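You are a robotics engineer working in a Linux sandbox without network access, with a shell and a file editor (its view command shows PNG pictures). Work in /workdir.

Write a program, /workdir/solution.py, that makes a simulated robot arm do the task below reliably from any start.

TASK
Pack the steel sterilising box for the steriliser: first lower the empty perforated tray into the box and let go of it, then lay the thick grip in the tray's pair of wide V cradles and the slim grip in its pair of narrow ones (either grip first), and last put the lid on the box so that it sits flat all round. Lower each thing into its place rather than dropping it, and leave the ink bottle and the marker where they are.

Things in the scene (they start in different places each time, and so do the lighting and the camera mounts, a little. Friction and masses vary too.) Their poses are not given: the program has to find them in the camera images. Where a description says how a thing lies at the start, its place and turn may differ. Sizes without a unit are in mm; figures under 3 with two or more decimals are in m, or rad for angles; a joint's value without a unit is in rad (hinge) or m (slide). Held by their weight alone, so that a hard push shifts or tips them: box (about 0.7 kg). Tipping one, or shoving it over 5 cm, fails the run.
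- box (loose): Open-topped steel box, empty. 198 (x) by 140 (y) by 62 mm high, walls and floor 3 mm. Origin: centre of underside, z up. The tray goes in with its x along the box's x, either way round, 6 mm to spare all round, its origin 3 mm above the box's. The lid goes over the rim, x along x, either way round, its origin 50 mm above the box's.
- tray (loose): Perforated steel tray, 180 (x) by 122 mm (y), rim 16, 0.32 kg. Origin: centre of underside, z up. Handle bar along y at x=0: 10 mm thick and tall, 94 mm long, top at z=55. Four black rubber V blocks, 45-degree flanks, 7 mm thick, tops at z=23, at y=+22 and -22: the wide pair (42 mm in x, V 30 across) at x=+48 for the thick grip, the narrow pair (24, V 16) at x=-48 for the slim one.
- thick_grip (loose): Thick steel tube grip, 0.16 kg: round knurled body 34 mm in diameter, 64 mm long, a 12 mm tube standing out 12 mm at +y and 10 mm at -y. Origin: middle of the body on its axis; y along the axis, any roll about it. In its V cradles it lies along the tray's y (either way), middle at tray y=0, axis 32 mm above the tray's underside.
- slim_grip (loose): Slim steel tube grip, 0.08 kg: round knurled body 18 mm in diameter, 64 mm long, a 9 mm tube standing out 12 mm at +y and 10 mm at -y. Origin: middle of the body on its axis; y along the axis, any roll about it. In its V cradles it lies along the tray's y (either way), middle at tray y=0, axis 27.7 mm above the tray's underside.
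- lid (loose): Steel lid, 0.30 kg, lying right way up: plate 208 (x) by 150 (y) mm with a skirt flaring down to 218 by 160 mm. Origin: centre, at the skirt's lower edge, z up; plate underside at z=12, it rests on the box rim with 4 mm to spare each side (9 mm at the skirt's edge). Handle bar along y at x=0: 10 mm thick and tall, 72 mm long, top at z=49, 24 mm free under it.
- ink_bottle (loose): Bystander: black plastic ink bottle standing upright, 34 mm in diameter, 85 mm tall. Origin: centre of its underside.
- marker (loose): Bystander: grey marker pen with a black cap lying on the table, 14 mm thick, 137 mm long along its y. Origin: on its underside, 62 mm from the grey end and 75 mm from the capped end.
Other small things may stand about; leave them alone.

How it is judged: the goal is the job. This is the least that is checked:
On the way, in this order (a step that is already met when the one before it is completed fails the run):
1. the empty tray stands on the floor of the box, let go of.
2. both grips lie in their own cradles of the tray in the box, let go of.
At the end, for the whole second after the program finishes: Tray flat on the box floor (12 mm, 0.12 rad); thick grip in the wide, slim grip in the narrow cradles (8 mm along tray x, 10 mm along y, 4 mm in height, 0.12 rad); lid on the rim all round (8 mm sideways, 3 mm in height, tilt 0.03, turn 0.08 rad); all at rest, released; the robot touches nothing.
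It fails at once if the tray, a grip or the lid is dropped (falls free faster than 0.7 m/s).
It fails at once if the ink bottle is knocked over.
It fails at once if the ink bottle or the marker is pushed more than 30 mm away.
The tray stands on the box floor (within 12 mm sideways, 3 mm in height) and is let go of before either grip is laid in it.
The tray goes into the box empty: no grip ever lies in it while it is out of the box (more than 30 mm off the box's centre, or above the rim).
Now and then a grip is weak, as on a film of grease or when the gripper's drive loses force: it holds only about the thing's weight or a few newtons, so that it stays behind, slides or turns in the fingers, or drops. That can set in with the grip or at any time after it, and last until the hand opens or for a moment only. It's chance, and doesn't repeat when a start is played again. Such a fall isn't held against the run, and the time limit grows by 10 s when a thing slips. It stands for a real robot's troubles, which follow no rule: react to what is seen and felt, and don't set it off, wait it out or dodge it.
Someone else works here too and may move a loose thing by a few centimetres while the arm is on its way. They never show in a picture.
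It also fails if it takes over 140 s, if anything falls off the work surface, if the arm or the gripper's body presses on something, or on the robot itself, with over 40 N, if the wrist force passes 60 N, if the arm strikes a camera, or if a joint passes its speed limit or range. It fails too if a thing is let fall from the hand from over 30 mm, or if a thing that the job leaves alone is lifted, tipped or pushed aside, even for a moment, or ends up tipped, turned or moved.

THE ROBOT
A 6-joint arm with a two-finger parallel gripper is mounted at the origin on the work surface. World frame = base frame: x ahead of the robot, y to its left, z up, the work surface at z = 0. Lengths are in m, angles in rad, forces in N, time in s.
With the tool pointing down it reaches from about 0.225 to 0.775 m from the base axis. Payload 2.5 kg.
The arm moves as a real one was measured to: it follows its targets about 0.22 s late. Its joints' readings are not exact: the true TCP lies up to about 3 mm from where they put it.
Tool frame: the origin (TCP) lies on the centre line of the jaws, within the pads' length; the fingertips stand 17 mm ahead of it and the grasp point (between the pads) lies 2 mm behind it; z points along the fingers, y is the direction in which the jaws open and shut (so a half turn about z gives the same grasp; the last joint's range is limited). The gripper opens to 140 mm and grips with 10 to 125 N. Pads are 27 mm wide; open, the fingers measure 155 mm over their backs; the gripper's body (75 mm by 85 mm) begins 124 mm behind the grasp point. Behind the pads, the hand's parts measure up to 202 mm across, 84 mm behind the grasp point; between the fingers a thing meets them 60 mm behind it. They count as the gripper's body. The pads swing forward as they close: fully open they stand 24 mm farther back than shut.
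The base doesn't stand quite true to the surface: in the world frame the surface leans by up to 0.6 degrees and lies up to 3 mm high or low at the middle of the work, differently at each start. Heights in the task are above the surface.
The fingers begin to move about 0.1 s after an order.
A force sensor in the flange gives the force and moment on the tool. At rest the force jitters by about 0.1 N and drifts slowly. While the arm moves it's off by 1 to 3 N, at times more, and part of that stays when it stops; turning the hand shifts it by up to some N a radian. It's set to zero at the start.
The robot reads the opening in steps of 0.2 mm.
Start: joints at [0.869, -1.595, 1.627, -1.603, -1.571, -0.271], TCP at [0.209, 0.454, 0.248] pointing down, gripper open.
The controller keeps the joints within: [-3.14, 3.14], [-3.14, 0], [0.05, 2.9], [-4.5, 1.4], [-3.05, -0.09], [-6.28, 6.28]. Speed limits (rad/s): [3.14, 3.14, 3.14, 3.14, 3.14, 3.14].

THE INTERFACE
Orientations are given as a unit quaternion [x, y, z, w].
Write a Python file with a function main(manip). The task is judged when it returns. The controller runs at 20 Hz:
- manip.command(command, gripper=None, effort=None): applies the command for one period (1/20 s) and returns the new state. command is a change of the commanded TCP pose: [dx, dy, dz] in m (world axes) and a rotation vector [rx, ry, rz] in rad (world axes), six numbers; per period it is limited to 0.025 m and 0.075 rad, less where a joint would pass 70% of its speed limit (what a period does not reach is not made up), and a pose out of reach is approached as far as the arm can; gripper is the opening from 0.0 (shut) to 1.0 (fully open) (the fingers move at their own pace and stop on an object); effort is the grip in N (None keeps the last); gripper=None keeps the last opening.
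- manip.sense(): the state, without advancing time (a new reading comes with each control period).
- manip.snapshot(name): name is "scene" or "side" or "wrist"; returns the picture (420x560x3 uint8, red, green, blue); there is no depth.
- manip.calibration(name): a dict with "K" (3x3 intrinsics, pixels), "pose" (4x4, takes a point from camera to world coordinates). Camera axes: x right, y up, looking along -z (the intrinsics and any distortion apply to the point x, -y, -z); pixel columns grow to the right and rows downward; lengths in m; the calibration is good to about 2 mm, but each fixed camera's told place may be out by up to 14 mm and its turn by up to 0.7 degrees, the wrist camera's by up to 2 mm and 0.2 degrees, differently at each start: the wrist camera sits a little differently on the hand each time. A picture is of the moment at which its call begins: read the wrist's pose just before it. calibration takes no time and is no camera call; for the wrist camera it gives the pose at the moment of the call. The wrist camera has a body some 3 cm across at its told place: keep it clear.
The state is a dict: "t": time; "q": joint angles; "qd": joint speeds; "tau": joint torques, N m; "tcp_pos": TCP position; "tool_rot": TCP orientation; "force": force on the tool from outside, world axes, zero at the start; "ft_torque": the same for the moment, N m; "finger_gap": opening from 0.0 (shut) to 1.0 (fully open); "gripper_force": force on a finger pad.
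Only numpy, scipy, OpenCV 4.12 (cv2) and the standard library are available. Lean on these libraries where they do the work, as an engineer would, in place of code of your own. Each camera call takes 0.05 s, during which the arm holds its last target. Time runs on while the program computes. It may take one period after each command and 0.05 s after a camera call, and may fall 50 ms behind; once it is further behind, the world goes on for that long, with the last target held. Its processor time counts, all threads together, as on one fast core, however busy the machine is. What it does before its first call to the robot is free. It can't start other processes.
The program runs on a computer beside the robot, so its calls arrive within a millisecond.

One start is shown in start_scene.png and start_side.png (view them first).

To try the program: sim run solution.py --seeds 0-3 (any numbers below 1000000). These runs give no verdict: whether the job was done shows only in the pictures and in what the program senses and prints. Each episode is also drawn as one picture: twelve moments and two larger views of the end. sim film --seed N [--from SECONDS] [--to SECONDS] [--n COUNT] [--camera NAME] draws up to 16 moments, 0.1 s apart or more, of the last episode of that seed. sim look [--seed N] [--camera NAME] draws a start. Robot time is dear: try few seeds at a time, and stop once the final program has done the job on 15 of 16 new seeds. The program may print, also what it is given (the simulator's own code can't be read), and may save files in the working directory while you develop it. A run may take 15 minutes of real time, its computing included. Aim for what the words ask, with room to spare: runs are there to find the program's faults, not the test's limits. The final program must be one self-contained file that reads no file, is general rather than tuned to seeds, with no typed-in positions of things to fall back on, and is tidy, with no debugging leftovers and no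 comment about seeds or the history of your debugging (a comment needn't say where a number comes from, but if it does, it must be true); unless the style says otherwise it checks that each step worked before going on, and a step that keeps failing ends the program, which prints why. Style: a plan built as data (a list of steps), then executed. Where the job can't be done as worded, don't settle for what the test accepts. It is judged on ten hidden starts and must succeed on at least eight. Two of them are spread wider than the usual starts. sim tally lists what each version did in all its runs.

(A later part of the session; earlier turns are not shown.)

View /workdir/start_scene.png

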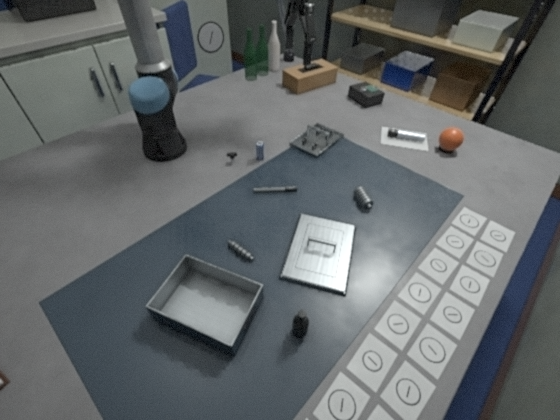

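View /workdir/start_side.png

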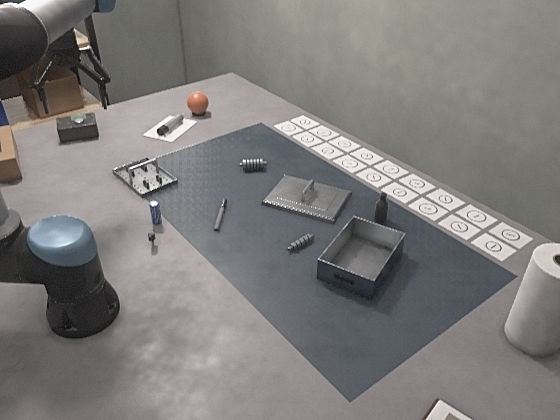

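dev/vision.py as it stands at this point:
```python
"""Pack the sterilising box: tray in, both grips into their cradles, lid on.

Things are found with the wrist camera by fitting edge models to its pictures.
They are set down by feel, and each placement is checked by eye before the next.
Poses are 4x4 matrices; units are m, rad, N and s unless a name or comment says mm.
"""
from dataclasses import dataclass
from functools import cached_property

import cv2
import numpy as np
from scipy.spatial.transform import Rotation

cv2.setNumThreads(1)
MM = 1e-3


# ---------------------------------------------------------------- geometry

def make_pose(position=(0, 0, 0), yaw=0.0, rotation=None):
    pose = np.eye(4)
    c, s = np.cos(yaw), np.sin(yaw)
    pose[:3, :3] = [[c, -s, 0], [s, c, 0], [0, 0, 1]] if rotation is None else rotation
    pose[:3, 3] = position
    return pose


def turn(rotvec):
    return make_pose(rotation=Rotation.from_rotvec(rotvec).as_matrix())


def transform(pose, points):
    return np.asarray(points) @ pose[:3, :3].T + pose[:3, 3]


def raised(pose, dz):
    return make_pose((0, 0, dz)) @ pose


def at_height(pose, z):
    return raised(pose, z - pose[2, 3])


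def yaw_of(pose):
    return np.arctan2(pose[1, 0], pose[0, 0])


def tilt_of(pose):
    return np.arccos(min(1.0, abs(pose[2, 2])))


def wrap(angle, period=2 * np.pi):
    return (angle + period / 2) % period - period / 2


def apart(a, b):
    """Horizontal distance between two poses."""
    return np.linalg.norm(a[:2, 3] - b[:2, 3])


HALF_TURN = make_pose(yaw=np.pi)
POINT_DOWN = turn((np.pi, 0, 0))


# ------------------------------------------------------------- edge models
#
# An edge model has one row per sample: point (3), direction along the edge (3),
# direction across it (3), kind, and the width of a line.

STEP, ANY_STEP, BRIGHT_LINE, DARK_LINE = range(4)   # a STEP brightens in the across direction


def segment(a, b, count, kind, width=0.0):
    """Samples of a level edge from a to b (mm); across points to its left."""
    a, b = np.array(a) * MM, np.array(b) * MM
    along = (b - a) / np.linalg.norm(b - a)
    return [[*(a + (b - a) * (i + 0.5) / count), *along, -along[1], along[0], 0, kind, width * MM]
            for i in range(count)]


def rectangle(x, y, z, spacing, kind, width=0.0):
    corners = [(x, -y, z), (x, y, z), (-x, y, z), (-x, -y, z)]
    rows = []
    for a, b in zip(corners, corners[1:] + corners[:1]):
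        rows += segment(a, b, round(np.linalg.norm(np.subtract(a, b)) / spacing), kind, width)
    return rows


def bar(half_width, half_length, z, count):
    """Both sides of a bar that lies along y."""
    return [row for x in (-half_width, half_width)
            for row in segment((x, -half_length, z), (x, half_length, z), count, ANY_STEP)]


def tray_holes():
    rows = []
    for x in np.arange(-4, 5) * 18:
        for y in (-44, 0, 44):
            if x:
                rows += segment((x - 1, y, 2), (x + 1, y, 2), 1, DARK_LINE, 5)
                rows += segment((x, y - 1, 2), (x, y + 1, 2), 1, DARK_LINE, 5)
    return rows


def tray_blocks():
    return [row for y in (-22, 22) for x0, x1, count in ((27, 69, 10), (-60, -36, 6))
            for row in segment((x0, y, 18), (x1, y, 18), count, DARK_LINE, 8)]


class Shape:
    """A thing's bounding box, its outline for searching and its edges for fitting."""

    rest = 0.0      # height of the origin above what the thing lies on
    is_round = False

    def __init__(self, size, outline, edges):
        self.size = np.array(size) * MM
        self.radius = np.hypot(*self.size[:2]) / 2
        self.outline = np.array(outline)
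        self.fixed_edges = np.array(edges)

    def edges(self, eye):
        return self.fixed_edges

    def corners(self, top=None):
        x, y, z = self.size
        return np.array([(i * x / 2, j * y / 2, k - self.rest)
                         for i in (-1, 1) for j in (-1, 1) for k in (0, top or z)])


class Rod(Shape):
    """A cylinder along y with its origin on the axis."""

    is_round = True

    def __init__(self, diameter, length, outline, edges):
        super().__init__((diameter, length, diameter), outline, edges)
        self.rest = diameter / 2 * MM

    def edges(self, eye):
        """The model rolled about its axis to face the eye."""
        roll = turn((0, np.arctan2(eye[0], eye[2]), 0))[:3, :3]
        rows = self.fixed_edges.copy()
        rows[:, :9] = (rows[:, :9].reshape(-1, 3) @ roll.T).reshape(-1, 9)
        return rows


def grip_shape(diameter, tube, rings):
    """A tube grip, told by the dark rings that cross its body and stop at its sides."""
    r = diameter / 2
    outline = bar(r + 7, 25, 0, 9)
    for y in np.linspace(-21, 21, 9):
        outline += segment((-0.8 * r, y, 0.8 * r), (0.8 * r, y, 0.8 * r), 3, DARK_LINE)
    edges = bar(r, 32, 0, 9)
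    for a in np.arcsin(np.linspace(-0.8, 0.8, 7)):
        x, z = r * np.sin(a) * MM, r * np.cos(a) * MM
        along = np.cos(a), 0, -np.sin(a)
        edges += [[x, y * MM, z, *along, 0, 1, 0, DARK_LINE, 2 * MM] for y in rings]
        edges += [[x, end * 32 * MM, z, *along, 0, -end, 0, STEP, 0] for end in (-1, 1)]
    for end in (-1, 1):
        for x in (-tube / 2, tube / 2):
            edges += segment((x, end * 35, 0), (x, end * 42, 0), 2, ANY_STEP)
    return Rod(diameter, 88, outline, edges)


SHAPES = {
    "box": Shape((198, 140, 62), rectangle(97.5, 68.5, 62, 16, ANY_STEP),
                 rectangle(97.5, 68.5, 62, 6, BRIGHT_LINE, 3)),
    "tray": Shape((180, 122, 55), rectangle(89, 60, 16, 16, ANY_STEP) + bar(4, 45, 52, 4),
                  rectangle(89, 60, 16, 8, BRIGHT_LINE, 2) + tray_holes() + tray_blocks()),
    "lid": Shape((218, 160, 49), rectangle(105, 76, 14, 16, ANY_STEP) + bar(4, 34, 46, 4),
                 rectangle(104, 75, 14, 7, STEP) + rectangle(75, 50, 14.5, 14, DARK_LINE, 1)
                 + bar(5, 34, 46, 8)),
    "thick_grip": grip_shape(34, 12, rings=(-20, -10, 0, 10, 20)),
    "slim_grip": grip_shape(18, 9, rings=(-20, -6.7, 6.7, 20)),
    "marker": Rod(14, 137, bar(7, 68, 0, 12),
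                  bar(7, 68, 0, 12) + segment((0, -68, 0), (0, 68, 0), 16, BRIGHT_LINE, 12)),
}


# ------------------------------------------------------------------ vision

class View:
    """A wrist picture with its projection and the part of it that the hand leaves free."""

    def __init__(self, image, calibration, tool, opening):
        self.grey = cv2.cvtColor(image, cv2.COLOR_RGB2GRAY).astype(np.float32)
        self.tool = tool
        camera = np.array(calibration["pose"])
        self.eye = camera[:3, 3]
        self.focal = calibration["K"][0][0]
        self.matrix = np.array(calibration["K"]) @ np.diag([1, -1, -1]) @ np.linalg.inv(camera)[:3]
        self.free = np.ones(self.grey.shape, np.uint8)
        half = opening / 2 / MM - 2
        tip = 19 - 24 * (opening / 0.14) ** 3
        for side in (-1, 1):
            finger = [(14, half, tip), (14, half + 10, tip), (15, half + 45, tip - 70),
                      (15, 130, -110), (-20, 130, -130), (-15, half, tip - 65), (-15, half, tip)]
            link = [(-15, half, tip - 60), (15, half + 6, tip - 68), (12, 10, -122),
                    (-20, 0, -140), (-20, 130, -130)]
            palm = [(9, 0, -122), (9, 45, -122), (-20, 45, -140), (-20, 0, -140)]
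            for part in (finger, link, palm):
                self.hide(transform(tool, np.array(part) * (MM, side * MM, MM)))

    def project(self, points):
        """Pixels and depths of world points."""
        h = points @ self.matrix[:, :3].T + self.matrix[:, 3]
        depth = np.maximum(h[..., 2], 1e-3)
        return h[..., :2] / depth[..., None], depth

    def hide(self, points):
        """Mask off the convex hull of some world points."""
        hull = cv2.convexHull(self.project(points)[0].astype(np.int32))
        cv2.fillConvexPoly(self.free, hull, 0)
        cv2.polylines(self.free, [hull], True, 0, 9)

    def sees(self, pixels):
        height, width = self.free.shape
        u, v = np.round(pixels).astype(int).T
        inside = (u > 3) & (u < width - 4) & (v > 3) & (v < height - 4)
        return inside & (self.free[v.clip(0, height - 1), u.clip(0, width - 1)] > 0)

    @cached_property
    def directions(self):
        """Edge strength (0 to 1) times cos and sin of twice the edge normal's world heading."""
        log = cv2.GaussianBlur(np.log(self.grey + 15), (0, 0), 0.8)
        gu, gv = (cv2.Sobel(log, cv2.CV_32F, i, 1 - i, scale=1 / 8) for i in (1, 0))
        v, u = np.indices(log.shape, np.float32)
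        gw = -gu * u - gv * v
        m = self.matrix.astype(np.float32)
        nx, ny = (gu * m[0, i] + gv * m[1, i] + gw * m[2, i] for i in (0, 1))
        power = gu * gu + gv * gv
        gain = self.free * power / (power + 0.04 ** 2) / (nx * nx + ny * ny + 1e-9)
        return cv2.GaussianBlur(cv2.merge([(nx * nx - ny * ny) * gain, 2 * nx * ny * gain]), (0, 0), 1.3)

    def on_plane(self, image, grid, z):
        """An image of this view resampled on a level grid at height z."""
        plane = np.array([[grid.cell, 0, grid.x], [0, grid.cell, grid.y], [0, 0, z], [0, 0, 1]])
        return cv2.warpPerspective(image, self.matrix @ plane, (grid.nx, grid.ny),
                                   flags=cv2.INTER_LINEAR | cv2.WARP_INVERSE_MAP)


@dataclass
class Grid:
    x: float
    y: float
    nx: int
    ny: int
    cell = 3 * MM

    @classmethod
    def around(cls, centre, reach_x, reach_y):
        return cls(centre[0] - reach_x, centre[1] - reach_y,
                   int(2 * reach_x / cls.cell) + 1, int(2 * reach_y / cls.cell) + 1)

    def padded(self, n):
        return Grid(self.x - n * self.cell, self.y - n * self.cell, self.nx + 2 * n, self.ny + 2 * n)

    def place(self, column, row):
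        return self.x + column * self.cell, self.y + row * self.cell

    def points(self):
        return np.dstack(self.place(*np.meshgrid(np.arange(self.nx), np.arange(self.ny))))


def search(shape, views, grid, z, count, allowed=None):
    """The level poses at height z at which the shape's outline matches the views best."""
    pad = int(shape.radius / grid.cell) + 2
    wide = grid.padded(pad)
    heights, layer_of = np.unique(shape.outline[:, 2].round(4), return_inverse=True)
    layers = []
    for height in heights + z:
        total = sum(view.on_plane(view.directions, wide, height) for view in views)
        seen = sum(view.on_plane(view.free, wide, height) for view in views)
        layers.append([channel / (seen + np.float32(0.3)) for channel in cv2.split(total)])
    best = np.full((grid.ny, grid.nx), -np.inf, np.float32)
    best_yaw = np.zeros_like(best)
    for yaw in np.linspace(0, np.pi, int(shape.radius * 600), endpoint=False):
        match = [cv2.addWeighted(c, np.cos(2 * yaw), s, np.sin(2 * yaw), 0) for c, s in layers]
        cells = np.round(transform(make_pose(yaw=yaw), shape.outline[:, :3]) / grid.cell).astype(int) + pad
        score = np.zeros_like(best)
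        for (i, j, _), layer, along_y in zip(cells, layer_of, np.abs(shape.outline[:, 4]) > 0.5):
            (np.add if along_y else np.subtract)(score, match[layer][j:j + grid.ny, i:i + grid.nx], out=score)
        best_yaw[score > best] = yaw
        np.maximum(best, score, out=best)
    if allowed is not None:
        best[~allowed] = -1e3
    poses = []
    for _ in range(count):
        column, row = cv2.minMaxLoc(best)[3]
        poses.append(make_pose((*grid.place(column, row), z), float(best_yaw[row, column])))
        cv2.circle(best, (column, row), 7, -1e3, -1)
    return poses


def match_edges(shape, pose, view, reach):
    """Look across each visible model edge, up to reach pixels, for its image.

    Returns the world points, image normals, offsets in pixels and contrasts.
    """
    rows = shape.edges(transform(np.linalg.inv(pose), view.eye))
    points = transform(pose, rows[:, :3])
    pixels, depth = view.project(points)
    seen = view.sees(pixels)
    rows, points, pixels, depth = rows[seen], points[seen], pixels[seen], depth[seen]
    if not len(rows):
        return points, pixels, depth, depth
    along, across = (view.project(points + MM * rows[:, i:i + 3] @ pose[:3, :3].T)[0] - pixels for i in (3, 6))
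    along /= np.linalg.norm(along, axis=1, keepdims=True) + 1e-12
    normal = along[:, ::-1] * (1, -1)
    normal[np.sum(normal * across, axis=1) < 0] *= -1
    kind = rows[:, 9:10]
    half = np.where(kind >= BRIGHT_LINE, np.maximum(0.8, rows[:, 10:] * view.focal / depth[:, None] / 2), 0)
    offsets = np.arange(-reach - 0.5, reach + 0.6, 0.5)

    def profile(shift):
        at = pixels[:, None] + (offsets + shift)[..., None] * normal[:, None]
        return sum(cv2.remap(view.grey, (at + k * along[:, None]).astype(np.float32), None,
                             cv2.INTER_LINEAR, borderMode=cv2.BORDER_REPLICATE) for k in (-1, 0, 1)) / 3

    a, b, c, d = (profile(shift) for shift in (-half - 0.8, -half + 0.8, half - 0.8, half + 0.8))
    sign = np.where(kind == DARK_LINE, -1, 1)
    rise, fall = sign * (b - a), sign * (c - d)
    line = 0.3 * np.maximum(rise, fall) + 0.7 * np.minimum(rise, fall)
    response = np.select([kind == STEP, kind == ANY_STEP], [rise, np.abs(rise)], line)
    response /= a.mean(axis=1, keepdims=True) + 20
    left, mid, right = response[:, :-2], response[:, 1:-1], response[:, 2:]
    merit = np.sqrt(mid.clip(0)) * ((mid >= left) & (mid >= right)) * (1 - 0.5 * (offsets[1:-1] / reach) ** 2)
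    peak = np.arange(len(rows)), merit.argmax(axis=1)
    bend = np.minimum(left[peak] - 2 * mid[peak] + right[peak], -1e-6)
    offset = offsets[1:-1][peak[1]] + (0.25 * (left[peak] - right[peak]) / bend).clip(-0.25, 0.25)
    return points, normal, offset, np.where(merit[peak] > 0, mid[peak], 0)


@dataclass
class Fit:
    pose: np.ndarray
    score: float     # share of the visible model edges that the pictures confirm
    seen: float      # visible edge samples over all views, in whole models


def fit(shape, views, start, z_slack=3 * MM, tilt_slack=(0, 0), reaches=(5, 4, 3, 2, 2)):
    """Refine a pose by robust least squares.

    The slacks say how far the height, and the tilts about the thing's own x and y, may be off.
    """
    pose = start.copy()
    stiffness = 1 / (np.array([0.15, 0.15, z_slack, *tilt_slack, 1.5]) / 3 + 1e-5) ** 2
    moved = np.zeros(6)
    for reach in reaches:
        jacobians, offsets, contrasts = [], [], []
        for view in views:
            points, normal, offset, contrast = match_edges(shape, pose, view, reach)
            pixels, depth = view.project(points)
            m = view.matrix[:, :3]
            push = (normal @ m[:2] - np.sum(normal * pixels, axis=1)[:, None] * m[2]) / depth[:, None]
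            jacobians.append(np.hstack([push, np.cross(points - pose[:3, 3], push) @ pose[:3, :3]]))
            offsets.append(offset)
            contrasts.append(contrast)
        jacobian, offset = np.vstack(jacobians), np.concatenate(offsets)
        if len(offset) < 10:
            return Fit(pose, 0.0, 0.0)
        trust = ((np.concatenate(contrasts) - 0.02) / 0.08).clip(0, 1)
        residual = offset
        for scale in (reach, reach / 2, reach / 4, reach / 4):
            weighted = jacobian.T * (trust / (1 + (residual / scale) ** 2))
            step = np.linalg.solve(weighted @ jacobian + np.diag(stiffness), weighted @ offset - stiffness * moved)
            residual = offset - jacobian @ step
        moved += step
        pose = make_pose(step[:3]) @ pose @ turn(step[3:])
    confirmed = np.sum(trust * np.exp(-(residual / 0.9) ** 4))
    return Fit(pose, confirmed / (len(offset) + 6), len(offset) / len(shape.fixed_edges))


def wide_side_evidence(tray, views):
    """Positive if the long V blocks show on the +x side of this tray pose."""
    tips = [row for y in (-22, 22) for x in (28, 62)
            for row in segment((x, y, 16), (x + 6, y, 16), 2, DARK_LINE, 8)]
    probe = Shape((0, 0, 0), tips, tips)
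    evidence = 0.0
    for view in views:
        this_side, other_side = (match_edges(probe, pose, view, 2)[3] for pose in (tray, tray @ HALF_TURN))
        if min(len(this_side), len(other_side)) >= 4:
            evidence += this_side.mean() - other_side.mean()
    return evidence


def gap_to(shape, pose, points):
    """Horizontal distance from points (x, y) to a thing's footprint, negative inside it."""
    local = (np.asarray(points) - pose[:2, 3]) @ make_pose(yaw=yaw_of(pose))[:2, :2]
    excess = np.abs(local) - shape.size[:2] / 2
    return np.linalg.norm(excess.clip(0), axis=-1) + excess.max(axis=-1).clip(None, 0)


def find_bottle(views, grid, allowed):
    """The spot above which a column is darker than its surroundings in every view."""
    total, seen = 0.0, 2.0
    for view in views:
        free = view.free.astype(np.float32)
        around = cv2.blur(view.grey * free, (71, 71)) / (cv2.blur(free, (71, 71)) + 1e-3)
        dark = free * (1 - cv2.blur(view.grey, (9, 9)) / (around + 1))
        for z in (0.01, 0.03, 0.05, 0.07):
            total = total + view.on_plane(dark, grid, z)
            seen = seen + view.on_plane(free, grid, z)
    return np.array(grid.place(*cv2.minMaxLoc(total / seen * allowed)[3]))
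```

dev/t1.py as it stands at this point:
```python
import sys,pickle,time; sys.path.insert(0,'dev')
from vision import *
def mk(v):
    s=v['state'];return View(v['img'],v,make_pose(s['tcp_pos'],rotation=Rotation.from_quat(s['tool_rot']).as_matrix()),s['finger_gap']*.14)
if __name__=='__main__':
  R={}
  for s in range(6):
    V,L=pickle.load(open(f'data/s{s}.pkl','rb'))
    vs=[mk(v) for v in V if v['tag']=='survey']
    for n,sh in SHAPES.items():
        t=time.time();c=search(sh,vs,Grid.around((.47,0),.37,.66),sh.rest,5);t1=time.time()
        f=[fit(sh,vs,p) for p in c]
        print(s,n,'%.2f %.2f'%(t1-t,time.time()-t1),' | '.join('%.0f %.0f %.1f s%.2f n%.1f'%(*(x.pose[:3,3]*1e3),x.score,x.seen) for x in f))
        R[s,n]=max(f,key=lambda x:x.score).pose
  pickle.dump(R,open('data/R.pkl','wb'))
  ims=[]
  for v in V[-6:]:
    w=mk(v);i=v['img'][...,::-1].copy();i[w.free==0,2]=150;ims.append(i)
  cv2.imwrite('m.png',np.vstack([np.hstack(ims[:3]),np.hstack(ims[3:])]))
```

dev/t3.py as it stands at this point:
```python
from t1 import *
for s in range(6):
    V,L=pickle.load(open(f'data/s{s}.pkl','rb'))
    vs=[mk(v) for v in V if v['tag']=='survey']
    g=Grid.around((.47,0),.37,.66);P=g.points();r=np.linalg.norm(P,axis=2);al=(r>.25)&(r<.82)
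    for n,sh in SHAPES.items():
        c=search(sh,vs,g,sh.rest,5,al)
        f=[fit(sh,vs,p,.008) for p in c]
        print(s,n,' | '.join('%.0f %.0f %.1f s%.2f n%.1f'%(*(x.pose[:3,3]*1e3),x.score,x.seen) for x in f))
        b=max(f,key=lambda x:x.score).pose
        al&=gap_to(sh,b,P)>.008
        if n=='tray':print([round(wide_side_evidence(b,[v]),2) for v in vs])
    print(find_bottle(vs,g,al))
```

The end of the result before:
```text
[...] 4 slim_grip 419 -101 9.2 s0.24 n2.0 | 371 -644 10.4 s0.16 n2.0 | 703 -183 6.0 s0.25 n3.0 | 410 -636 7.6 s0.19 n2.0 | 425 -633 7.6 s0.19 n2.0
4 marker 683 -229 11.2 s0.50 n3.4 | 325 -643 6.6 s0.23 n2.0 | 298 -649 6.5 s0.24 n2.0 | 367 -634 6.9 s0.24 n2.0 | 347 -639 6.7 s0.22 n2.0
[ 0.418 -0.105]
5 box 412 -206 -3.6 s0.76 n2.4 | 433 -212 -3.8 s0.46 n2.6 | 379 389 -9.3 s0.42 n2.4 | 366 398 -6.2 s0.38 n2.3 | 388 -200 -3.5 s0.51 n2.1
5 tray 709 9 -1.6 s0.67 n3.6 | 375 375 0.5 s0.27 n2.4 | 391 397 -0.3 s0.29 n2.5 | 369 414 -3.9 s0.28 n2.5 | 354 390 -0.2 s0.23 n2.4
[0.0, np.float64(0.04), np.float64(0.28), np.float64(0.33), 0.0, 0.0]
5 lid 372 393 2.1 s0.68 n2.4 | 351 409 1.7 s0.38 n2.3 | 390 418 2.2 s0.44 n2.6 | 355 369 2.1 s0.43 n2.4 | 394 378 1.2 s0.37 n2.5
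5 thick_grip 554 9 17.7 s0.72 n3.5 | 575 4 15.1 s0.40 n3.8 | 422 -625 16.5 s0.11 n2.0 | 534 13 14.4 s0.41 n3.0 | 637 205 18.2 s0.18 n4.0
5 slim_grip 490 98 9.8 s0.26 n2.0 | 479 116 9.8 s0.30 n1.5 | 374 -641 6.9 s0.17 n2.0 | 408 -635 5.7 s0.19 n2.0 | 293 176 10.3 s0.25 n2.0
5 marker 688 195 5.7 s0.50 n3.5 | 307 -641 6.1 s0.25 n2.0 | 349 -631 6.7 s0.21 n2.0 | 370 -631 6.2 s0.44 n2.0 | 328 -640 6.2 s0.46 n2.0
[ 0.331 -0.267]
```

```bash
cd /workdir; python3 - <<'E'
s=open('dev/vision.py').read()
s=s.replace('''    outline = bar(r + 7, 25, 0, 9)
    for y in np.linspace(-21, 21, 9):
        outline += segment((-0.8 * r, y, 0.8 * r), (0.8 * r, y, 0.8 * r), 3, DARK_LINE)
''','').replace("return Rod(diameter, 88, outline, edges)","return Rod(diameter, 88, [], edges, rings)")
s=s.replace("told by the dark rings that cross its body and stop at its sides","told by the dark rings round its body")
s=s.replace('''    def __init__(self, diameter, length, outline, edges):
''','''    def __init__(self, diameter, length, outline, edges, rings=()):
''').replace('''        self.rest = diameter / 2 * MM
''','''        self.rest = diameter / 2 * MM
        self.rings = rings
''').replace("    is_round = False\n","    rings = ()      # where dark rings cross its axis, mm\n").replace("    is_round = True\n\n","")
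s=s.replace("    cell = 3 * MM\n","    cell: float = 3 * MM\n").replace("self.ny + 2 * n)\n","""self.ny + 2 * n)

    def halved(self):
        return Grid(self.x, self.y, 2 * self.nx, 2 * self.ny, self.cell / 2)
""").replace("return Grid(self.x - n * self.cell, self.y - n * self.cell, self.nx + 2 * n, self.ny + 2 * n)","return Grid(self.x - n * self.cell, self.y - n * self.cell, self.nx + 2 * n, self.ny + 2 * n, self.cell)")
a=s.index("def search(");b=s.index("def match_edges")
s=s[:a]+'''def outline_scores(shape, views, grid, z):
    """For each yaw, a map of how well edge directions agree with the shape's outline."""
    pad = int(shape.radius / grid.cell) + 2
    wide = grid.padded(pad)
    heights, layer_of = np.unique(shape.outline[:, 2].round(4), return_inverse=True)
    layers = []
    for height in heights + z:
        total = sum(view.on_plane(view.directions, wide, height) for view in views)
        seen = sum(view.on_plane(view.free, wide, height) for view in views)
        layers.append([channel / (seen + np.float32(0.3)) for channel in cv2.split(total)])
    for yaw in np.linspace(0, np.pi, int(shape.radius * 600), endpoint=False):
        match = [cv2.addWeighted(c, np.cos(2 * yaw), s, np.sin(2 * yaw), 0) for c, s in layers]
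        cells = np.round(transform(make_pose(yaw=yaw), shape.outline[:, :3]) / grid.cell).astype(int) + pad
        score = np.zeros((grid.ny, grid.nx), np.float32)
        for (i, j, _), layer, along_y in zip(cells, layer_of, np.abs(shape.outline[:, 4]) > 0.5):
            (np.add if along_y else np.subtract)(score, match[layer][j:j + grid.ny, i:i + grid.nx], out=score)
        yield yaw, score


def ring_scores(shape, views, grid, z):
    """For each yaw, a map of how well thin dark lines agree with a grip's rings."""
    fine, pad = grid.halved(), 20
    wide = fine.padded(pad)
    patches = []
    for view in views:
        lines = view.on_plane(view.dark_lines, wide, z + 0.85 * shape.rest)
        x, y, width, height = cv2.boundingRect((lines > 0).astype(np.uint8))
        if min(width, height) > 2 * pad:
            lines = lines[y:y + height, x:x + width]
            energy = cv2.blur(lines * lines, (2 * pad + 1,) * 2)[pad:-pad, pad:-pad]
            patches.append((x, y, lines, np.sqrt(energy + 0.002)))
    offsets = np.dstack(np.meshgrid(*[np.arange(-pad, pad + 1) * fine.cell] * 2))
    for yaw in np.linspace(0, np.pi, 18, endpoint=False):
        across, along = np.moveaxis(offsets @ make_pose(yaw=yaw)[:2, :2], 2, 0)
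        rings = sum(np.exp(-((along / MM - y) / 2) ** 2) for y in shape.rings) * (np.abs(across) < shape.rest)
        body = (np.abs(across) < shape.rest + 5 * MM) & (np.abs(along) < 28 * MM)
        template = (rings - body * rings.sum() / body.sum()).astype(np.float32)
        score = np.zeros((fine.ny, fine.nx), np.float32)
        for x, y, lines, spread in patches:
            window = score[y:y + spread.shape[0], x:x + spread.shape[1]]
            np.maximum(window, cv2.matchTemplate(lines, template, cv2.TM_CCORR) / spread, out=window)
        yield yaw, cv2.dilate(score, None)[::2, ::2]


def search(shape, views, grid, z, count, allowed=True):
    """The most promising level poses of a shape at height z."""
    best = np.full((grid.ny, grid.nx), -1e3, np.float32)
    best_yaw = np.zeros_like(best)
    for yaw, score in (ring_scores if shape.rings else outline_scores)(shape, views, grid, z):
        better = (score > best) & allowed
        np.copyto(best, score, where=better)
        best_yaw[better] = yaw
    poses = []
    for _ in range(count):
        column, row = cv2.minMaxLoc(best)[3]
        poses.append(make_pose((*grid.place(column, row), z), float(best_yaw[row, column])))
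        cv2.circle(best, (column, row), 2 if shape.rings else 7, -1e3, -1)
    return poses


'''+s[b:]
s=s.replace('''    def on_plane(self''','''    @cached_property
    def dark_lines(self):
        """Contrast of thin dark lines."""
        filled = cv2.morphologyEx(self.grey, cv2.MORPH_CLOSE, np.ones((5, 5), np.uint8))
        return self.free * np.minimum((filled - self.grey) / (filled + 20), 0.6)

    def on_plane(self''')
a=s.index("def find_bottle")
s=s[:a]+'''def find_bottle(views, grid, allowed):
    """The spot above which a column is darker than its surroundings in every view."""
    total, seen = 0.0, 1.0
    for view in views:
        blue = cv2.blur(np.where(view.free, view.blue, np.float32(np.median(view.blue[:200]))), (7, 7))
        around = cv2.morphologyEx(blue, cv2.MORPH_CLOSE, np.ones((33, 33), np.uint8))
        dark = view.free * (1 - blue / (around + 1))
        for z in (0.01, 0.03, 0.05, 0.07):
            total = total + view.on_plane(dark, grid, z)
            seen = seen + view.on_plane(view.free, grid, z)
    return np.array(grid.place(*cv2.minMaxLoc(cv2.blur(total / seen, (5, 5)) * allowed)[3]))
'''
s=s.replace("        self.tool = tool\n","        self.blue = image[..., 2].astype(np.float32)\n        self.tool = tool\n")
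open('dev/vision.py','w').write(s)
s=open('dev/t3.py').read()
s=s.replace("        c=search","        t=time.time();c=search").replace("print(s,n,","print(s,n,'%.2f'%(time.time()-t),").replace("        if n=='tray':print([round(wide_side_evidence(b,[v]),2) for v in vs])","        H.append(transform(b,sh.corners()))").replace("    g=Grid","    H=[];g=Grid").replace("    print(find_b","    [v.hide(h) for v in vs for h in H]\n    print(find_b")
open('dev/t3.py','w').write(s)
E
OMP_NUM_THREADS=1 python3 dev/t3.py | grep -E 'grip|\['
```

```text
0 thick_grip 0.32 420 -193 14.0 s0.77 n2.0 | 421 -188 13.5 s0.78 n2.0 | 420 -193 14.1 s0.75 n2.0 | 422 -182 13.0 s0.63 n2.0 | 411 -190 16.5 s0.48 n2.0
0 slim_grip 0.30 455 78 13.5 s0.72 n2.0 | 455 79 14.2 s0.72 n2.0 | 467 72 13.2 s0.66 n2.0 | 444 85 14.0 s0.60 n2.0 | 479 66 12.5 s0.43 n2.1
[ 0.718 -0.249]
1 thick_grip 0.32 673 -248 18.1 s0.73 n3.5 | 674 -247 19.1 s0.79 n3.4 | 661 -252 15.8 s0.45 n3.8 | 662 -251 15.3 s0.43 n3.7 | 649 -257 21.5 s0.22 n3.9
1 slim_grip 0.31 528 113 11.2 s0.66 n2.9 | 522 126 12.1 s0.73 n2.8 | 535 119 10.9 s0.66 n3.0 | 526 129 11.6 s0.59 n2.9 | 541 107 12.1 s0.67 n3.0
[ 0.451 -0.099]
2 thick_grip 0.32 591 141 19.2 s0.58 n4.1 | 591 140 17.8 s0.56 n4.1 | 590 144 14.2 s0.62 n4.1 | 595 125 13.9 s0.30 n4.2 | 580 138 19.1 s0.49 n3.9
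2 slim_grip 0.31 638 -202 11.9 s0.61 n3.9 | 628 -193 11.2 s0.53 n4.1 | 639 -200 12.8 s0.67 n3.9 | 647 -211 12.3 s0.58 n3.8 | 631 -209 6.4 s0.33 n4.0
[0.418 0.063]
3 thick_grip 0.30 421 149 16.9 s0.82 n1.7 | 421 149 16.9 s0.81 n1.7 | 425 152 16.1 s0.76 n1.7 | 415 157 17.1 s0.61 n1.8 | 415 157 17.1 s0.61 n1.8
3 slim_grip 0.32 593 257 9.9 s0.69 n4.0 | 593 256 9.6 s0.68 n4.0 | 600 245 9.9 s0.65 n4.0 | 586 268 10.4 s0.58 n4.0 | 603 231 8.1 s0.42 n4.0
[ 0.454 -0.114]
4 thick_grip 0.31 542 100 16.0 s0.77 n3.1 | 544 99 16.4 s0.76 n3.1 | 541 101 15.9 s0.74 n3.1 | 539 91 17.3 s0.52 n3.0 | 547 110 16.2 s0.51 n3.2
4 slim_grip 0.31 640 329 8.5 s0.72 n3.6 | 644 330 8.9 s0.69 n3.6 | 637 342 8.4 s0.62 n3.4 | 643 316 8.7 s0.60 n3.8 | 646 317 9.1 s0.60 n3.7
[ 0.415 -0.102]
5 thick_grip 0.31 553 3 17.1 s0.63 n3.5 | 554 9 17.6 s0.72 n3.5 | 556 18 20.7 s0.53 n3.5 | 552 0 20.5 s0.52 n3.4 | 563 2 15.7 s0.44 n3.7
5 slim_grip 0.32 618 -253 1.9 s0.68 n4.0 | 606 -257 1.9 s0.60 n4.0 | 629 -244 0.8 s0.44 n4.0 | 619 -257 1.8 s0.73 n4.0 | 619 -256 1.9 s0.74 n4.0
[0.487 0.102]
```

```bash
cd /workdir; cat > dev/task.py <<'E'


# --------------------------------------------------------------------- arm

PERIOD = 0.05
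FULL_OPENING = 0.14
FINGERTIP = 17 * MM     # how far the fingertips stand ahead of the TCP
SPEED = 0.32            # mean speeds of a free move; the peaks are 1.5 times these
TURN_RATE = 0.95
TOUCH = 5.0             # change of force that counts as contact


class Setback(Exception):
    """Something did not work, but may when tried again."""


def azimuth(pose):
    return np.arctan2(pose[1, 3], pose[0, 3])


def bezier(points, u):
    weights = np.stack([(1 - u) ** 3, 3 * u * (1 - u) ** 2, 3 * u * u * (1 - u), u ** 3], axis=-1)
    return weights @ np.asarray(points)


class Arm:
    """Smooth and force-guarded moves that stop as soon as a held thing is lost."""

    def __init__(self, manip):
        self.manip = manip
        self.state = manip.sense()
        self.target = self.pose
        self.held_width = None

    @property
    def pose(self):
        return make_pose(self.state["tcp_pos"], rotation=Rotation.from_quat(self.state["tool_rot"]).as_matrix())

    @property
    def opening(self):
        return self.state["finger_gap"] * FULL_OPENING

    def way_to(self, pose):
        """Shift and rotation vector from the commanded pose to another."""
        return (pose[:3, 3] - self.target[:3, 3],
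                Rotation.from_matrix(pose[:3, :3] @ self.target[:3, :3].T).as_rotvec())

    def step(self, pose=None, **gripper):
        pose = self.target if pose is None else pose
        self.state = self.manip.command(np.concatenate(self.way_to(pose)), **gripper)
        self.target = pose
        if self.held_width and self.opening < self.held_width / 2:
            self.held_width = None
            raise Setback("it slipped out of the fingers")

    def settle(self):
        for periods in range(30):
            self.step()
            if periods >= 3 and np.abs(self.state["qd"]).max() < 0.015:
                break

    def glide(self, goal, bends=None, speed=SPEED):
        """Send a smooth path to goal: straight, or a Bezier curve with these two control points."""
        start = self.target
        shift, rotvec = self.way_to(goal)
        if bends is None:
            bends = start[:3, 3] + shift / 3, goal[:3, 3] - shift / 3
        points = [start[:3, 3], *bends, goal[:3, 3]]
        swing = azimuth(goal) - azimuth(start)
        duration = max(3 * np.linalg.norm(np.diff(points, axis=0), axis=1).max() / speed,
                       np.linalg.norm(rotvec) / TURN_RATE, abs(rotvec[2] - swing) / 1.25, 0.25)
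        for u in np.linspace(0, 1, int(duration / PERIOD) + 2)[1:]:
            u = u * u * (3 - 2 * u)
            self.step(make_pose(bezier(points, u), rotation=(turn(rotvec * u) @ start)[:3, :3]))

    def move(self, goal, bends=None, speed=SPEED):
        """Go to goal and come to rest, making up once for what the controller cut off."""
        for _ in range(2):
            self.glide(goal, bends, speed)
            self.settle()
            shift, rotvec = self.way_to(self.pose)
            if np.linalg.norm(shift) < 2 * MM and np.linalg.norm(rotvec) < 0.01:
                return
            self.target, bends = self.pose, None
        raise Setback("the arm cannot get to where it should")

    def feel(self, direction, stages):
        """Advance through stages of (distance, speed) until something is touched; say if it was."""
        readings = []
        for _ in range(3):
            self.step()
            readings.append(self.state["force"])
        rest = np.mean(readings, axis=0)
        strides = []
        for distance, speed in stages:
            count = int(np.ceil(distance / (speed * PERIOD)))
            strides += [distance / count for _ in range(count)]
        for stride in strides + [0] * 6:
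            self.step(make_pose(direction * stride) @ self.target)
            force = self.state["force"] - rest
            if -force @ direction > TOUCH or np.linalg.norm(force) > 2.5 * TOUCH:
                lead = -self.way_to(self.pose)[0] @ direction
                touched = make_pose(-direction * lead) @ self.target
                self.step(make_pose(-direction * min(lead, 0.024 - lead)) @ touched)   # brakes the lagging arm
                self.step(touched)
                return True
        return False

    def set_opening(self, opening, effort=None, wait=True):
        self.step(gripper=opening / FULL_OPENING, effort=effort)
        for periods in range(30 if wait else 0):
            before = self.opening
            self.step()
            if periods >= 3 and abs(self.opening - before) < 0.3 * MM:
                break

    def rise(self, z):
        if self.target[2, 3] < z:
            self.glide(at_height(self.target, z), speed=0.2)

    def look(self):
        self.state = self.manip.sense()
        calibration = self.manip.calibration("wrist")
        return View(self.manip.snapshot("wrist"), calibration, self.pose, self.opening)


# --------------------------------------------------------------------- job

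DOWN = np.array([0, 0, -1.0])
GRIP_FORCE = 50.0
CLEAR = 0.115           # height that a carried thing or the fingertips keep over the table
LOOK_HEIGHT = 0.19
INSPECT = 0.085         # how far the TCP stands back from a thing to show it to the camera
FOUND = {"box": 0.55, "tray": 0.5, "lid": 0.5, "thick_grip": 0.5, "slim_grip": 0.5}     # least scores


@dataclass
class Survey:
    """Photograph the table from these azimuths and find everything on it."""
    azimuths: tuple
    label = "survey the table"

    def run(self, job):
        job.survey(self.azimuths)


@dataclass
class Put:
    """Put a thing into its seat in another."""
    thing: str
    into: str
    seat: tuple         # the thing's origin in the frame of what it goes into, mm
    slack: tuple        # how far from there it may be seen afterwards, mm
    lean: float         # and how much tilted or turned
    hold: float         # height of the TCP over the thing's origin when gripping, mm
    width: float        # what lies between the pads, mm
    lead_in: float      # height over the seat at which it first can touch anything, mm
    peek: tuple         # stand-back and height of the TCP that show the seat past the held thing

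    @property
    def label(self):
        return f"put the {self.thing} in place"

    def run(self, job):
        job.inspect(self.thing)
        if not job.is_seated(self):
            job.pick(self)
            job.place(self)
            job.inspect(self.thing)
            if not job.is_seated(self):
                raise Setback("it does not sit in its place")


@dataclass
class Withdraw:
    height: float
    label = "withdraw"

    def run(self, job):
        job.arm.rise(self.height)
        job.arm.settle()


SURVEY = Survey(azimuths=(0.9, 0.45, 0.0, -0.45, -0.9))
PLAN = [
    SURVEY,
    Put("tray", "box", seat=(0, 0, 3), slack=(9, 9, 6), lean=0.11,
        hold=42, width=10, lead_in=59, peek=(0.15, 0.30)),
    Put("thick_grip", "tray", seat=(48, 0, 32), slack=(6, 7, 6), lean=0.1,
        hold=4, width=34, lead_in=8, peek=(0.08, 0.19)),
    Put("slim_grip", "tray", seat=(-48, 0, 27.7), slack=(6, 7, 6), lean=0.1,
        hold=10, width=18, lead_in=5, peek=(0.08, 0.19)),
    Put("lid", "box", seat=(0, 0, 50), slack=(7, 7, 5), lean=0.07,
        hold=39, width=10, lead_in=12, peek=(0.16, 0.30)),
    Withdraw(height=0.2),
]


def within_reach(pose):
    """The pose, shifted radially into the ring where the arm moves freely."""
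    radius = np.linalg.norm(pose[:2, 3])
    outer = np.interp(pose[2, 3], (0.15, 0.36), (0.79, 0.68))
    return make_pose((*pose[:2, 3] * (np.clip(radius, 0.31, outer) / radius - 1), 0)) @ pose


def standing_back(pose, distance, z):
    """The upright hand, jaws along the pose's x, drawn back so that the camera is over the pose."""
    return (make_pose((*pose[:2, 3], z), yaw_of(pose) + np.pi / 2)
            @ make_pose((-distance, 0, 0)) @ POINT_DOWN)


def aligned(pose, like):
    """The pose or its half turn, whichever is nearer to another."""
    return pose if pose[:3, 0] @ like[:3, 0] >= 0 else pose @ HALF_TURN


class Job:
    """What is known of the table, and the skills that the plan's steps are made of."""

    def __init__(self, manip):
        self.arm = Arm(manip)
        self.poses = {}
        self.bottle = None
        self.plane = np.zeros(3)
        self.views = []         # the latest pictures of the thing last inspected
        self.in_hand = None     # the held thing's pose in the tool frame
        self.tray_sense = 0.0   # gathered evidence for which end of the tray is which

    # ---- finding things

    def table_z(self, pose):
        return self.plane @ (pose[0, 3] - 0.5, pose[1, 3], 1)

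    def survey(self, azimuths):
        self.arm.set_opening(FULL_OPENING, wait=False)
        views = []
        for angle in sorted(azimuths, reverse=bool(azimuth(self.arm.target) > 0)):
            self.travel(make_pose(yaw=angle) @ make_pose((0.48, 0, 0.36)) @ turn((0, -0.1, 0)) @ POINT_DOWN)
            views.append(self.arm.look())
        grid = Grid.around((0.47, 0), 0.37, 0.68)
        radius = np.linalg.norm(grid.points(), axis=2)
        vacant = (radius > 0.22) & (radius < 0.84)
        for name, shape in SHAPES.items():
            if name not in self.poses:
                found = max((fit(shape, views, start, 8 * MM)
                             for start in search(shape, views, grid, shape.rest, 6, vacant)),
                            key=lambda f: f.score * min(1, f.seen))
                if found.score < FOUND.get(name, 0) - 0.1:
                    raise Setback(f"the {name} is nowhere to be seen")
                self.remember(name, found.pose, views)
            vacant &= gap_to(shape, self.poses[name], grid.points()) > 8 * MM
        if self.bottle is None:
            for name, pose in self.poses.items():
                for view in views:
                    view.hide(transform(pose, SHAPES[name].corners()))
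            self.bottle = find_bottle(views, grid, vacant)
            x, y, z = np.transpose([self.poses[name][:3, 3] for name in ("box", "tray", "lid")])
            terms = np.stack([x - 0.5, y, np.ones(3)])
            self.plane = np.linalg.solve(terms @ terms.T + np.diag([0.05, 0.05, 0.2]), terms @ z)

    def remember(self, name, pose, views):
        if name in self.poses:
            pose = aligned(pose, self.poses[name])
        if name == "tray":
            sense = self.tray_sense + wide_side_evidence(pose, views)
            pose = pose if sense >= 0 else pose @ HALF_TURN
            self.tray_sense = min(abs(sense), 0.3)
        self.poses[name] = pose

    def locate(self, name, views, z_slack=3 * MM):
        """Find a thing at or within some centimetres of where it was last; say if it is there."""
        shape, last = SHAPES[name], self.poses[name]
        starts = [last] + search(shape, views, Grid.around(last[:2, 3], 0.07, 0.07), last[2, 3], 3)
        found = max((fit(shape, views, start, z_slack) for start in starts),
                    key=lambda f: f.score * f.seen ** 0.3)
        if found.score < FOUND[name] or found.seen < 0.25:
            return False
        self.remember(name, found.pose, views)
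        return True

    def facing(self, pose, stand_back, z):
        """The pose or its half turn, whichever suits the arm better for looking at it."""
        def cost(option):
            hand = standing_back(option, stand_back, z)
            spin = wrap(yaw_of(hand) - yaw_of(self.arm.target))
            last_joint = self.arm.state["q"][5] + azimuth(hand) - azimuth(self.arm.target) - spin
            return abs(spin) + 80 * apart(hand, within_reach(hand)) + 5 * max(0, abs(last_joint) - 4)
        return min((pose, pose @ HALF_TURN), key=cost)

    def inspect(self, name):
        """Take a close look at a thing, hunting for it if it is not where it was."""
        self.arm.rise(CLEAR + FINGERTIP)
        self.arm.set_opening(FULL_OPENING, wait=False)
        for _ in range(3):
            expected = self.facing(self.poses[name], INSPECT, LOOK_HEIGHT)
            self.travel(within_reach(standing_back(expected, INSPECT, LOOK_HEIGHT + expected[2, 3])))
            self.views = [self.arm.look()]
            if not self.locate(name, self.views):
                self.hunt(name)
            elif apart(self.poses[name], expected) < 0.02:
                return
        raise Setback(f"the {name} cannot be made out")

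    def hunt(self, name):
        """Look round a thing's last place for it, lying on anything and at any slant."""
        shape, last = SHAPES[name], self.poses[name]
        above = standing_back(self.facing(last, 0.09, 0.3), 0.09, 0.3)
        views = []
        for aside in (-0.06, 0.06):
            self.arm.move(within_reach(within_reach(above) @ make_pose((0, aside, 0))))
            views.append(self.arm.look())
        grid = Grid.around(last[:2, 3], 0.22, 0.22)
        fits = []
        for height in (0, 0.025, 0.05):
            for start in search(shape, views, grid, self.table_z(last) + shape.rest + height, 3):
                fits.append(fit(shape, views, start, 0.03, (0.3, 0 if shape.rings else 0.3)))
        found = max(fits, key=lambda f: f.score * min(1, f.seen))
        if found.score >= FOUND[name]:
            self.remember(name, found.pose, views)
            return
        del self.poses[name]
        try:
            SURVEY.run(self)
        finally:
            self.poses.setdefault(name, last)

    def is_seated(self, step):
        """Whether the latest pictures show the step's thing in its seat."""
        if apart(self.poses[step.thing], self.poses[step.into]) > 0.12:
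            return False
        if step.thing != "lid" and not self.locate(step.into, self.views):
            raise Setback(f"the {step.into} cannot be made out")
        shape = SHAPES[step.thing]
        seat = self.poses[step.into] @ make_pose(np.array(step.seat) * MM)
        seen = fit(shape, self.views, self.poses[step.thing], 0.02, (0, 0) if shape.rings else (0.1, 0.1))
        error = np.linalg.inv(seat) @ aligned(seen.pose, seat)
        return (np.all(np.abs(error[:3, 3]) < np.array(step.slack) * MM)
                and abs(yaw_of(error)) < step.lean and tilt_of(error) < step.lean / 2)

    # ---- moving things

    def travel(self, goal, carried=None):
        """Go to goal round the robot's base, and keep what is carried from passing over other things."""
        start, end = self.arm.target[:3, 3], goal[:3, 3]
        third = (end - start) / 3
        aside = np.array([-third[1], third[0], 0])

        def cost(bends):
            path = bezier([start, *bends, end], np.linspace(0, 1, 25))[:, :2]
            radius = np.linalg.norm(path, axis=1)
            toll = 1 + 300 * (0.36 - radius).clip(0) + 300 * (radius - 0.7).clip(0)
            if carried:
                span = SHAPES[carried].radius
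                toll += 10 * (1 - (np.linalg.norm(path - self.bottle, axis=1) - span) / 0.05).clip(0, 1)
                for name, pose in self.poses.items():
                    if name != carried:
                        toll += (5 if name == "marker" else 1) * (gap_to(SHAPES[name], pose, path) < span)
            return np.linalg.norm(np.diff(path, axis=0), axis=1) @ toll[1:]

        swerves = np.linspace(-1.5, 1.5, 7)
        self.arm.move(goal, min(((start + third + a * aside, end - third + b * aside)
                                 for a in swerves for b in swerves), key=cost))

    def pick(self, step):
        arm, name, shape = self.arm, step.thing, SHAPES[step.thing]
        grip = make_pose((0, 0, step.hold * MM), np.pi / 2) @ POINT_DOWN
        arm.set_opening((step.width + 22) * MM, wait=False)
        for _ in range(3):
            pose = aligned(self.poses[name], arm.target @ np.linalg.inv(grip))
            approach = max(0.07, CLEAR - (pose @ grip)[2, 3])
            arm.move(pose @ grip @ make_pose((0, 0, -approach)))
            view = arm.look()
            if not self.locate(name, [view]):
                raise Setback("it is no longer under the hand")
            if apart(self.poses[name], pose) < 5 * MM:
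                break
            self.views = []
        else:
            raise Setback("it does not lie still")
        self.poses[name] = fit(shape, self.views + [view], self.poses[name], 6 * MM).pose
        grasp = aligned(self.poses[name], pose) @ grip
        arm.glide(grasp @ make_pose((0, 0, -approach)))

        on_table = shape.rings and grasp[2, 3] - FINGERTIP - self.table_z(grasp) < 10 * MM
        if on_table:
            touched = arm.feel(grasp[:3, 2], [(approach - 6 * MM, 0.07), (18 * MM, 0.015)])
        else:
            touched = arm.feel(grasp[:3, 2], [(approach, 0.06)])
        if touched:
            if arm.target[2, 3] > grasp[2, 3] + 8 * MM:
                raise Setback("the fingers were stopped short of it")
            arm.move(raised(arm.target, (step.hold * MM + shape.rest - FINGERTIP) if on_table else 2 * MM))
        arm.set_opening(0, GRIP_FORCE)
        if abs(arm.opening - step.width * MM) > 4 * MM:
            arm.set_opening(min(arm.opening + 0.02, FULL_OPENING))
            raise Setback("the fingers did not close on it")
        arm.held_width = step.width * MM
        self.in_hand = np.linalg.inv(grip)

    def see_in_hand(self, step, view):
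        """Measure how the held thing lies in the fingers, where it can only slide and turn about the jaws' axis."""
        shape = SHAPES[step.thing]
        expected = view.tool @ self.in_hand
        found = fit(shape, [view], expected, 6 * MM, reaches=(6, 4, 3, 2, 2))
        if found.score >= FOUND[step.thing] - 0.1:
            self.in_hand = np.linalg.inv(view.tool) @ found.pose
        view.hide(transform(view.tool @ self.in_hand, shape.corners(None if shape.rings else 16 * MM)))

    def place(self, step):
        """Carry the held thing to its seat, lower it until it rests there, and let go."""
        arm = self.arm
        try:
            arm.glide(raised(arm.target, 0.02), speed=0.06)
            arm.rise(CLEAR + step.hold * MM + SHAPES[step.thing].rest)
            for _ in range(3):
                if self.lower_into_seat(step):
                    break
                arm.rise(LOOK_HEIGHT)
            else:
                raise RuntimeError("it does not go into its place")
        finally:
            self.poses[step.thing] = aligned(arm.pose @ self.in_hand, self.poses[step.thing])
            if step.thing == "tray":
                self.tray_sense = 0.0
        arm.held_width = None
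        arm.set_opening((step.width + 14) * MM)

    def lower_into_seat(self, step):
        arm = self.arm
        offset = make_pose(np.array(step.seat) * MM)
        for _ in range(3):
            expected = self.facing(self.poses[step.into] @ offset, *step.peek)
            self.travel(within_reach(standing_back(expected, *step.peek)), step.thing)
            view = arm.look()
            self.see_in_hand(step, view)
            if self.locate(step.into, [view], MM) and apart(self.poses[step.into] @ offset, expected) < 0.015:
                break
        else:
            return False
        goal = aligned(self.poses[step.into] @ offset, expected) @ np.linalg.inv(self.in_hand)
        arm.glide(at_height(goal, CLEAR + step.hold * MM + SHAPES[step.thing].rest))
        drop = (step.lead_in + 12) * MM
        arm.move(raised(goal, drop), speed=0.12)
        touched = arm.feel(DOWN, [(drop - 6 * MM, 0.03), (16 * MM, 0.015)])
        return touched and arm.target[2, 3] < goal[2, 3] + 7 * MM


ATTEMPTS = 5


def main(manip):
    job = Job(manip)
    for step in PLAN:
        for _ in range(ATTEMPTS):
            try:
                step.run(job)
                break
            except Setback as setback:
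                print(f"{step.label}: {setback}")
        else:
            print(f"Stopped: could not {step.label} in {ATTEMPTS} attempts.")
            return
    print("The box is packed and closed.")
E
cat > dev/debug.py <<'E'


import pickle, traceback
_LOG=[];_V=[]
def _p(p): return '(%.1f %.1f %.1f y%.1f t%.1f)'%(*(p[:3,3]*1e3),np.degrees(yaw_of(p)),np.degrees(tilt_of(p)))
_F=[]
_fit=fit
def fit(*a,**k):
    f=_fit(*a,**k);_F.append(f);return f
class _M:
    def __init__(s,m): s.m=m
    def sense(s): return s.m.sense()
    def calibration(s,n): s.c=s.m.calibration(n);return s.c
    def command(s,*a,**k):
        st=s.m.command(*a,**k);_LOG.append(st);return st
    def snapshot(s,n):
        st=s.m.sense();i=s.m.snapshot(n);_V.append(dict(img=i,state=st,notes=[],**s.c));return i
def _wrap(cls,n,rep):
    f=getattr(cls,n)
    def g(self,*a,**k):
        n0=len(_F);r=f(self,*a,**k)
        print('%.1f v%d %s %s'%(_LOG[-1]['t'],len(_V)-1,n,rep(self,r,_F[n0:],*a)));return r
    setattr(cls,n,g)
def _note(n,p): _V[-1]['notes'].append((n,p.copy()));return _p(p)
_sc=lambda F:' '.join('%.2f/%.1f'%(f.score,f.seen) for f in sorted(F,key=lambda f:-f.score)[:4])
_wrap(Job,'survey',lambda s,r,F,*a:' '.join(n+_p(p) for n,p in s.poses.items())+str(s.bottle))
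_wrap(Job,'locate',lambda s,r,F,n,*a:f'{n} {r} {_note(n,s.poses[n])} {_sc(F)}')
_wrap(Job,'hunt',lambda s,r,F,n,*a:f'{n} {_note(n,s.poses[n])} {_sc(F)}')
_wrap(Job,'see_in_hand',lambda s,r,F,st,v:_note(st.thing,v.tool@s.in_hand)[:0]+f'{r} {_p(s.in_hand)} {_sc(F)} gap {s.arm.opening*1e3:.1f} gf {s.arm.state["gripper_force"]:.0f}')
def _seat(s,r,F,st):
    if not F: return ''
    seat=s.poses[st.into]@make_pose(np.array(st.seat)*MM)
    return f'{st.thing} {r} ERR {_p(np.linalg.inv(seat)@aligned(_F[-1].pose,seat))}'
_wrap(Job,'is_seated',_seat)
_wrap(Arm,'feel',lambda s,r,F,*a:f'{r} z {s.target[2,3]*1e3:.1f} F {[round(float(x["force"][2]),1) for x in _LOG[-6:]]}')
_wrap(Job,'lower_into_seat',lambda s,r,F,st:f'{st.thing} {r} dz {((s.arm.target@s.in_hand)[2,3]-s.poses[st.into][2,3])*1e3-st.seat[2]:.1f}')
_main=main
def main(manip):
    key=int(abs(manip.calibration('scene')['pose'][0,3])*1e6)%100000
    print('key',key)
    try: _main(_M(manip))
    finally: pickle.dump((_V,_LOG),open(f'data/r{key}.pkl','wb'))
E
cat > dev/build.sh <<'E'
cd /workdir; cat dev/vision.py dev/task.py > solution.py; cat solution.py dev/debug.py > dev/dbg.py
E
sh dev/build.sh; sim run dev/dbg.py --seeds 0
```

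```text
seed 0: ran (64.77 s, 1.57 s of it while the program computed)
  peaks (forces smoothed over 0.04 s; joint_speed as a share of its limit): {'wrist_N': 45.67, 'joint_speed': 0.63}
  printed:
    key 80445
    6.1 v4 survey box(494.4 -359.9 2.3 y147.2 t0.0) tray(458.0 384.0 6.3 y-44.8 t0.0) lid(608.7 -93.9 4.9 y120.4 t0.0) thick_grip(421.1 -190.1 18.9 y80.6 t0.0) slim_grip(457.7 82.0 16.0 y62.5 t0.0) marker(694.0 259.0 7.9 y15.7 t0.0)[ 0.715 -0.248]
    10.8 v5 locate tray True (462.4 384.1 5.9 y-44.6 t0.0) 0.92/1.0 0.90/1.0 0.62/1.0 0.43/1.0
    10.8 v5 is_seated 
    11.9 v6 locate tray True (462.1 384.6 6.3 y-44.6 t0.0) 0.81/0.6 0.79/0.6 0.27/0.7 0.12/0.7
    13.9 v6 feel False z 48.3 F [-0.4, -0.2, -0.5, -0.0, -0.0, 0.5]
    17.7 v7 see_in_hand None (-0.4 0.4 42.7 y89.9 t0.0) 0.74/0.5 gap 8.1 gf 51
    17.7 v7 locate box True (496.5 -361.5 2.4 y147.2 t0.0) 0.95/1.0 0.95/1.0 0.64/1.0 0.57/1.0
    22.3 v7 feel True z 47.5 F [-3.5, -2.9, -3.5, 4.6, 12.1, 7.3]
    22.3 v7 lower_into_seat tray True dz -0.6
    23.9 v8 locate tray True (497.4 -361.7 4.8 y-32.7 t0.1) 0.85/1.0 0.81/1.0 0.47/1.0 0.21/1.0
    23.9 v8 locate box True (495.9 -361.3 2.9 y147.3 t0.0) 0.95/1.0 0.95/1.0 0.65/1.0 0.55/1.0
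    23.9 v8 is_seated tray True ERR (-1.4 -0.5 -1.1 y0.0 t0.1)
    25.8 v9 locate thick_grip True (423.9 -192.6 18.9 y82.0 t0.0) 0.75/1.0 0.75/1.0 0.59/1.0 0.52/1.0
    25.8 v9 is_seated 
    26.9 v10 locate thick_grip True (424.6 -192.2 19.2 y81.8 t0.0) 0.78/1.0 0.78/1.0 0.77/1.0 0.49/1.0
    29.9 v10 feel True z 17.4 F [-0.5, -0.3, -0.0, 18.7, 38.9, 29.3]
    33.4 v11 see_in_hand None (0.0 -0.0 4.0 y90.0 t0.0) 0.39/0.6 gap 30.7 gf 56
    33.4 v11 locate tray True (497.1 -361.9 4.8 y-32.8 t0.1) 0.95/0.9 0.93/0.9 0.45/1.0 0.41/1.0
    36.1 v11 feel True z 42.7 F [-1.1, -0.8, -0.8, 4.5, 11.5, 8.1]
    36.1 v11 lower_into_seat thick_grip True dz 1.8
    37.9 v12 locate thick_grip True (538.7 -387.8 38.6 y147.3 t0.0) 0.70/1.0 0.70/1.0 0.60/1.0 0.44/1.0
    37.9 v12 locate tray True (497.6 -362.2 4.7 y-32.7 t0.1) 0.82/1.0 0.81/1.0 0.44/1.0 0.26/1.0
    37.9 v12 is_seated thick_grip True ERR (0.4 0.7 3.8 y0.1 t0.1)
    40.2 v13 locate slim_grip True (458.7 77.8 15.9 y60.3 t0.0) 0.71/1.0 0.71/1.0 0.65/1.0 0.61/1.0
    40.2 v13 is_seated 
    41.3 v14 locate slim_grip True (459.0 79.6 15.8 y56.6 t0.0) 0.57/0.8 0.57/1.0 0.57/1.0 0.51/1.0
    44.1 v14 feel True z 20.2 F [0.2, 0.3, -0.0, 27.6, 47.5, 33.3]
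    48.2 v15 see_in_hand None (-1.1 0.2 10.0 y90.3 t0.0) 0.66/0.3 gap 14.6 gf 50
    48.2 v15 locate tray True (498.1 -361.9 4.8 y-32.8 t0.1) 0.79/1.0 0.78/1.0 0.42/1.0 0.38/1.0
    51.1 v15 feel True z 41.7 F [-0.3, -0.4, 1.5, 12.6, 19.6, 14.1]
    51.1 v15 lower_into_seat slim_grip True dz -0.9
    52.9 v16 locate slim_grip True (465.1 -326.5 31.4 y146.9 t0.0) 0.70/1.0 0.64/1.0 0.61/1.0 0.61/1.0
    52.9 v16 locate tray True (499.1 -362.6 4.8 y-32.7 t0.1) 0.78/1.0 0.75/1.0 0.41/1.0 0.37/1.0
    52.9 v16 is_seated slim_grip False ERR (0.1 11.9 -3.4 y-0.4 t0.1)
    put the slim_grip in place: it does not sit in its place
    53.6 v17 locate slim_grip True (465.3 -326.7 31.3 y146.9 t0.0) 0.75/1.0 0.58/1.0 0.56/1.0 0.56/1.0
    53.6 v17 locate tray True (499.3 -362.6 4.7 y-32.7 t0.1) 0.83/1.0 0.79/1.0 0.44/1.0 0.39/1.0
    53.6 v17 is_seated slim_grip False ERR (0.1 11.7 -3.3 y-0.5 t0.1)
    54.7 v18 locate slim_grip True (465.0 -326.3 31.5 y146.6 t0.0) 0.66/1.0 0.55/1.0 0.55/1.0 0.54/1.0
    56.8 v18 feel False z 41.9 F [0.7, 0.3, -0.1, -0.1, 0.2, 0.2]
    put the slim_grip in place: it slipped out of the fingers
    59.1 v19 locate slim_grip False (472.9 -315.0 129.4 y146.6 t0.1) 0.47/1.0 0.33/1.0 0.32/1.0 0.28/1.0
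    61.0 v21 hunt slim_grip (451.9 -357.1 20.9 y147.7 t5.8) 0.71/2.0 0.67/2.0 0.64/2.0 0.64/2.0
    62.1 v22 locate slim_grip True (450.9 -357.6 20.7 y147.5 t5.8) 0.66/1.0 0.63/1.0 0.62/1.0 0.61/1.0
    62.1 v22 locate tray False (499.3 -362.6 4.7 y-32.7 t0.1) 0.35/1.0 0.28/1.0 0.26/1.0 0.16/1.0
    put the slim_grip in place: the tray cannot be made out
    62.8 v23 locate slim_grip True (451.0 -357.6 20.5 y148.1 t5.8) 0.69/1.0 0.65/1.0 0.63/1.0 0.52/1.0
    62.8 v23 locate tray False (499.3 -362.6 4.7 y-32.7 t0.1) 0.36/1.0 0.35/1.0 0.29/1.0 0.25/1.0
    put the slim_grip in place: the tray cannot be made out
    63.4 v24 locate slim_grip True (450.9 -357.7 20.3 y147.7 t5.8) 0.70/1.0 0.64/1.0 0.61/1.0 0.54/1.0
    63.4 v24 locate tray False (499.3 -362.6 4.7 y-32.7 t0.1) 0.34/1.0 0.29/1.0 0.28/1.0 0.18/1.0
    put the slim_grip in place: the tray cannot be made out
    Stopped: could not put the slim_grip in place in 5 attempts.
seed 0 drawn, picture: /workdir/pics/film_8_0.png
1 run
```

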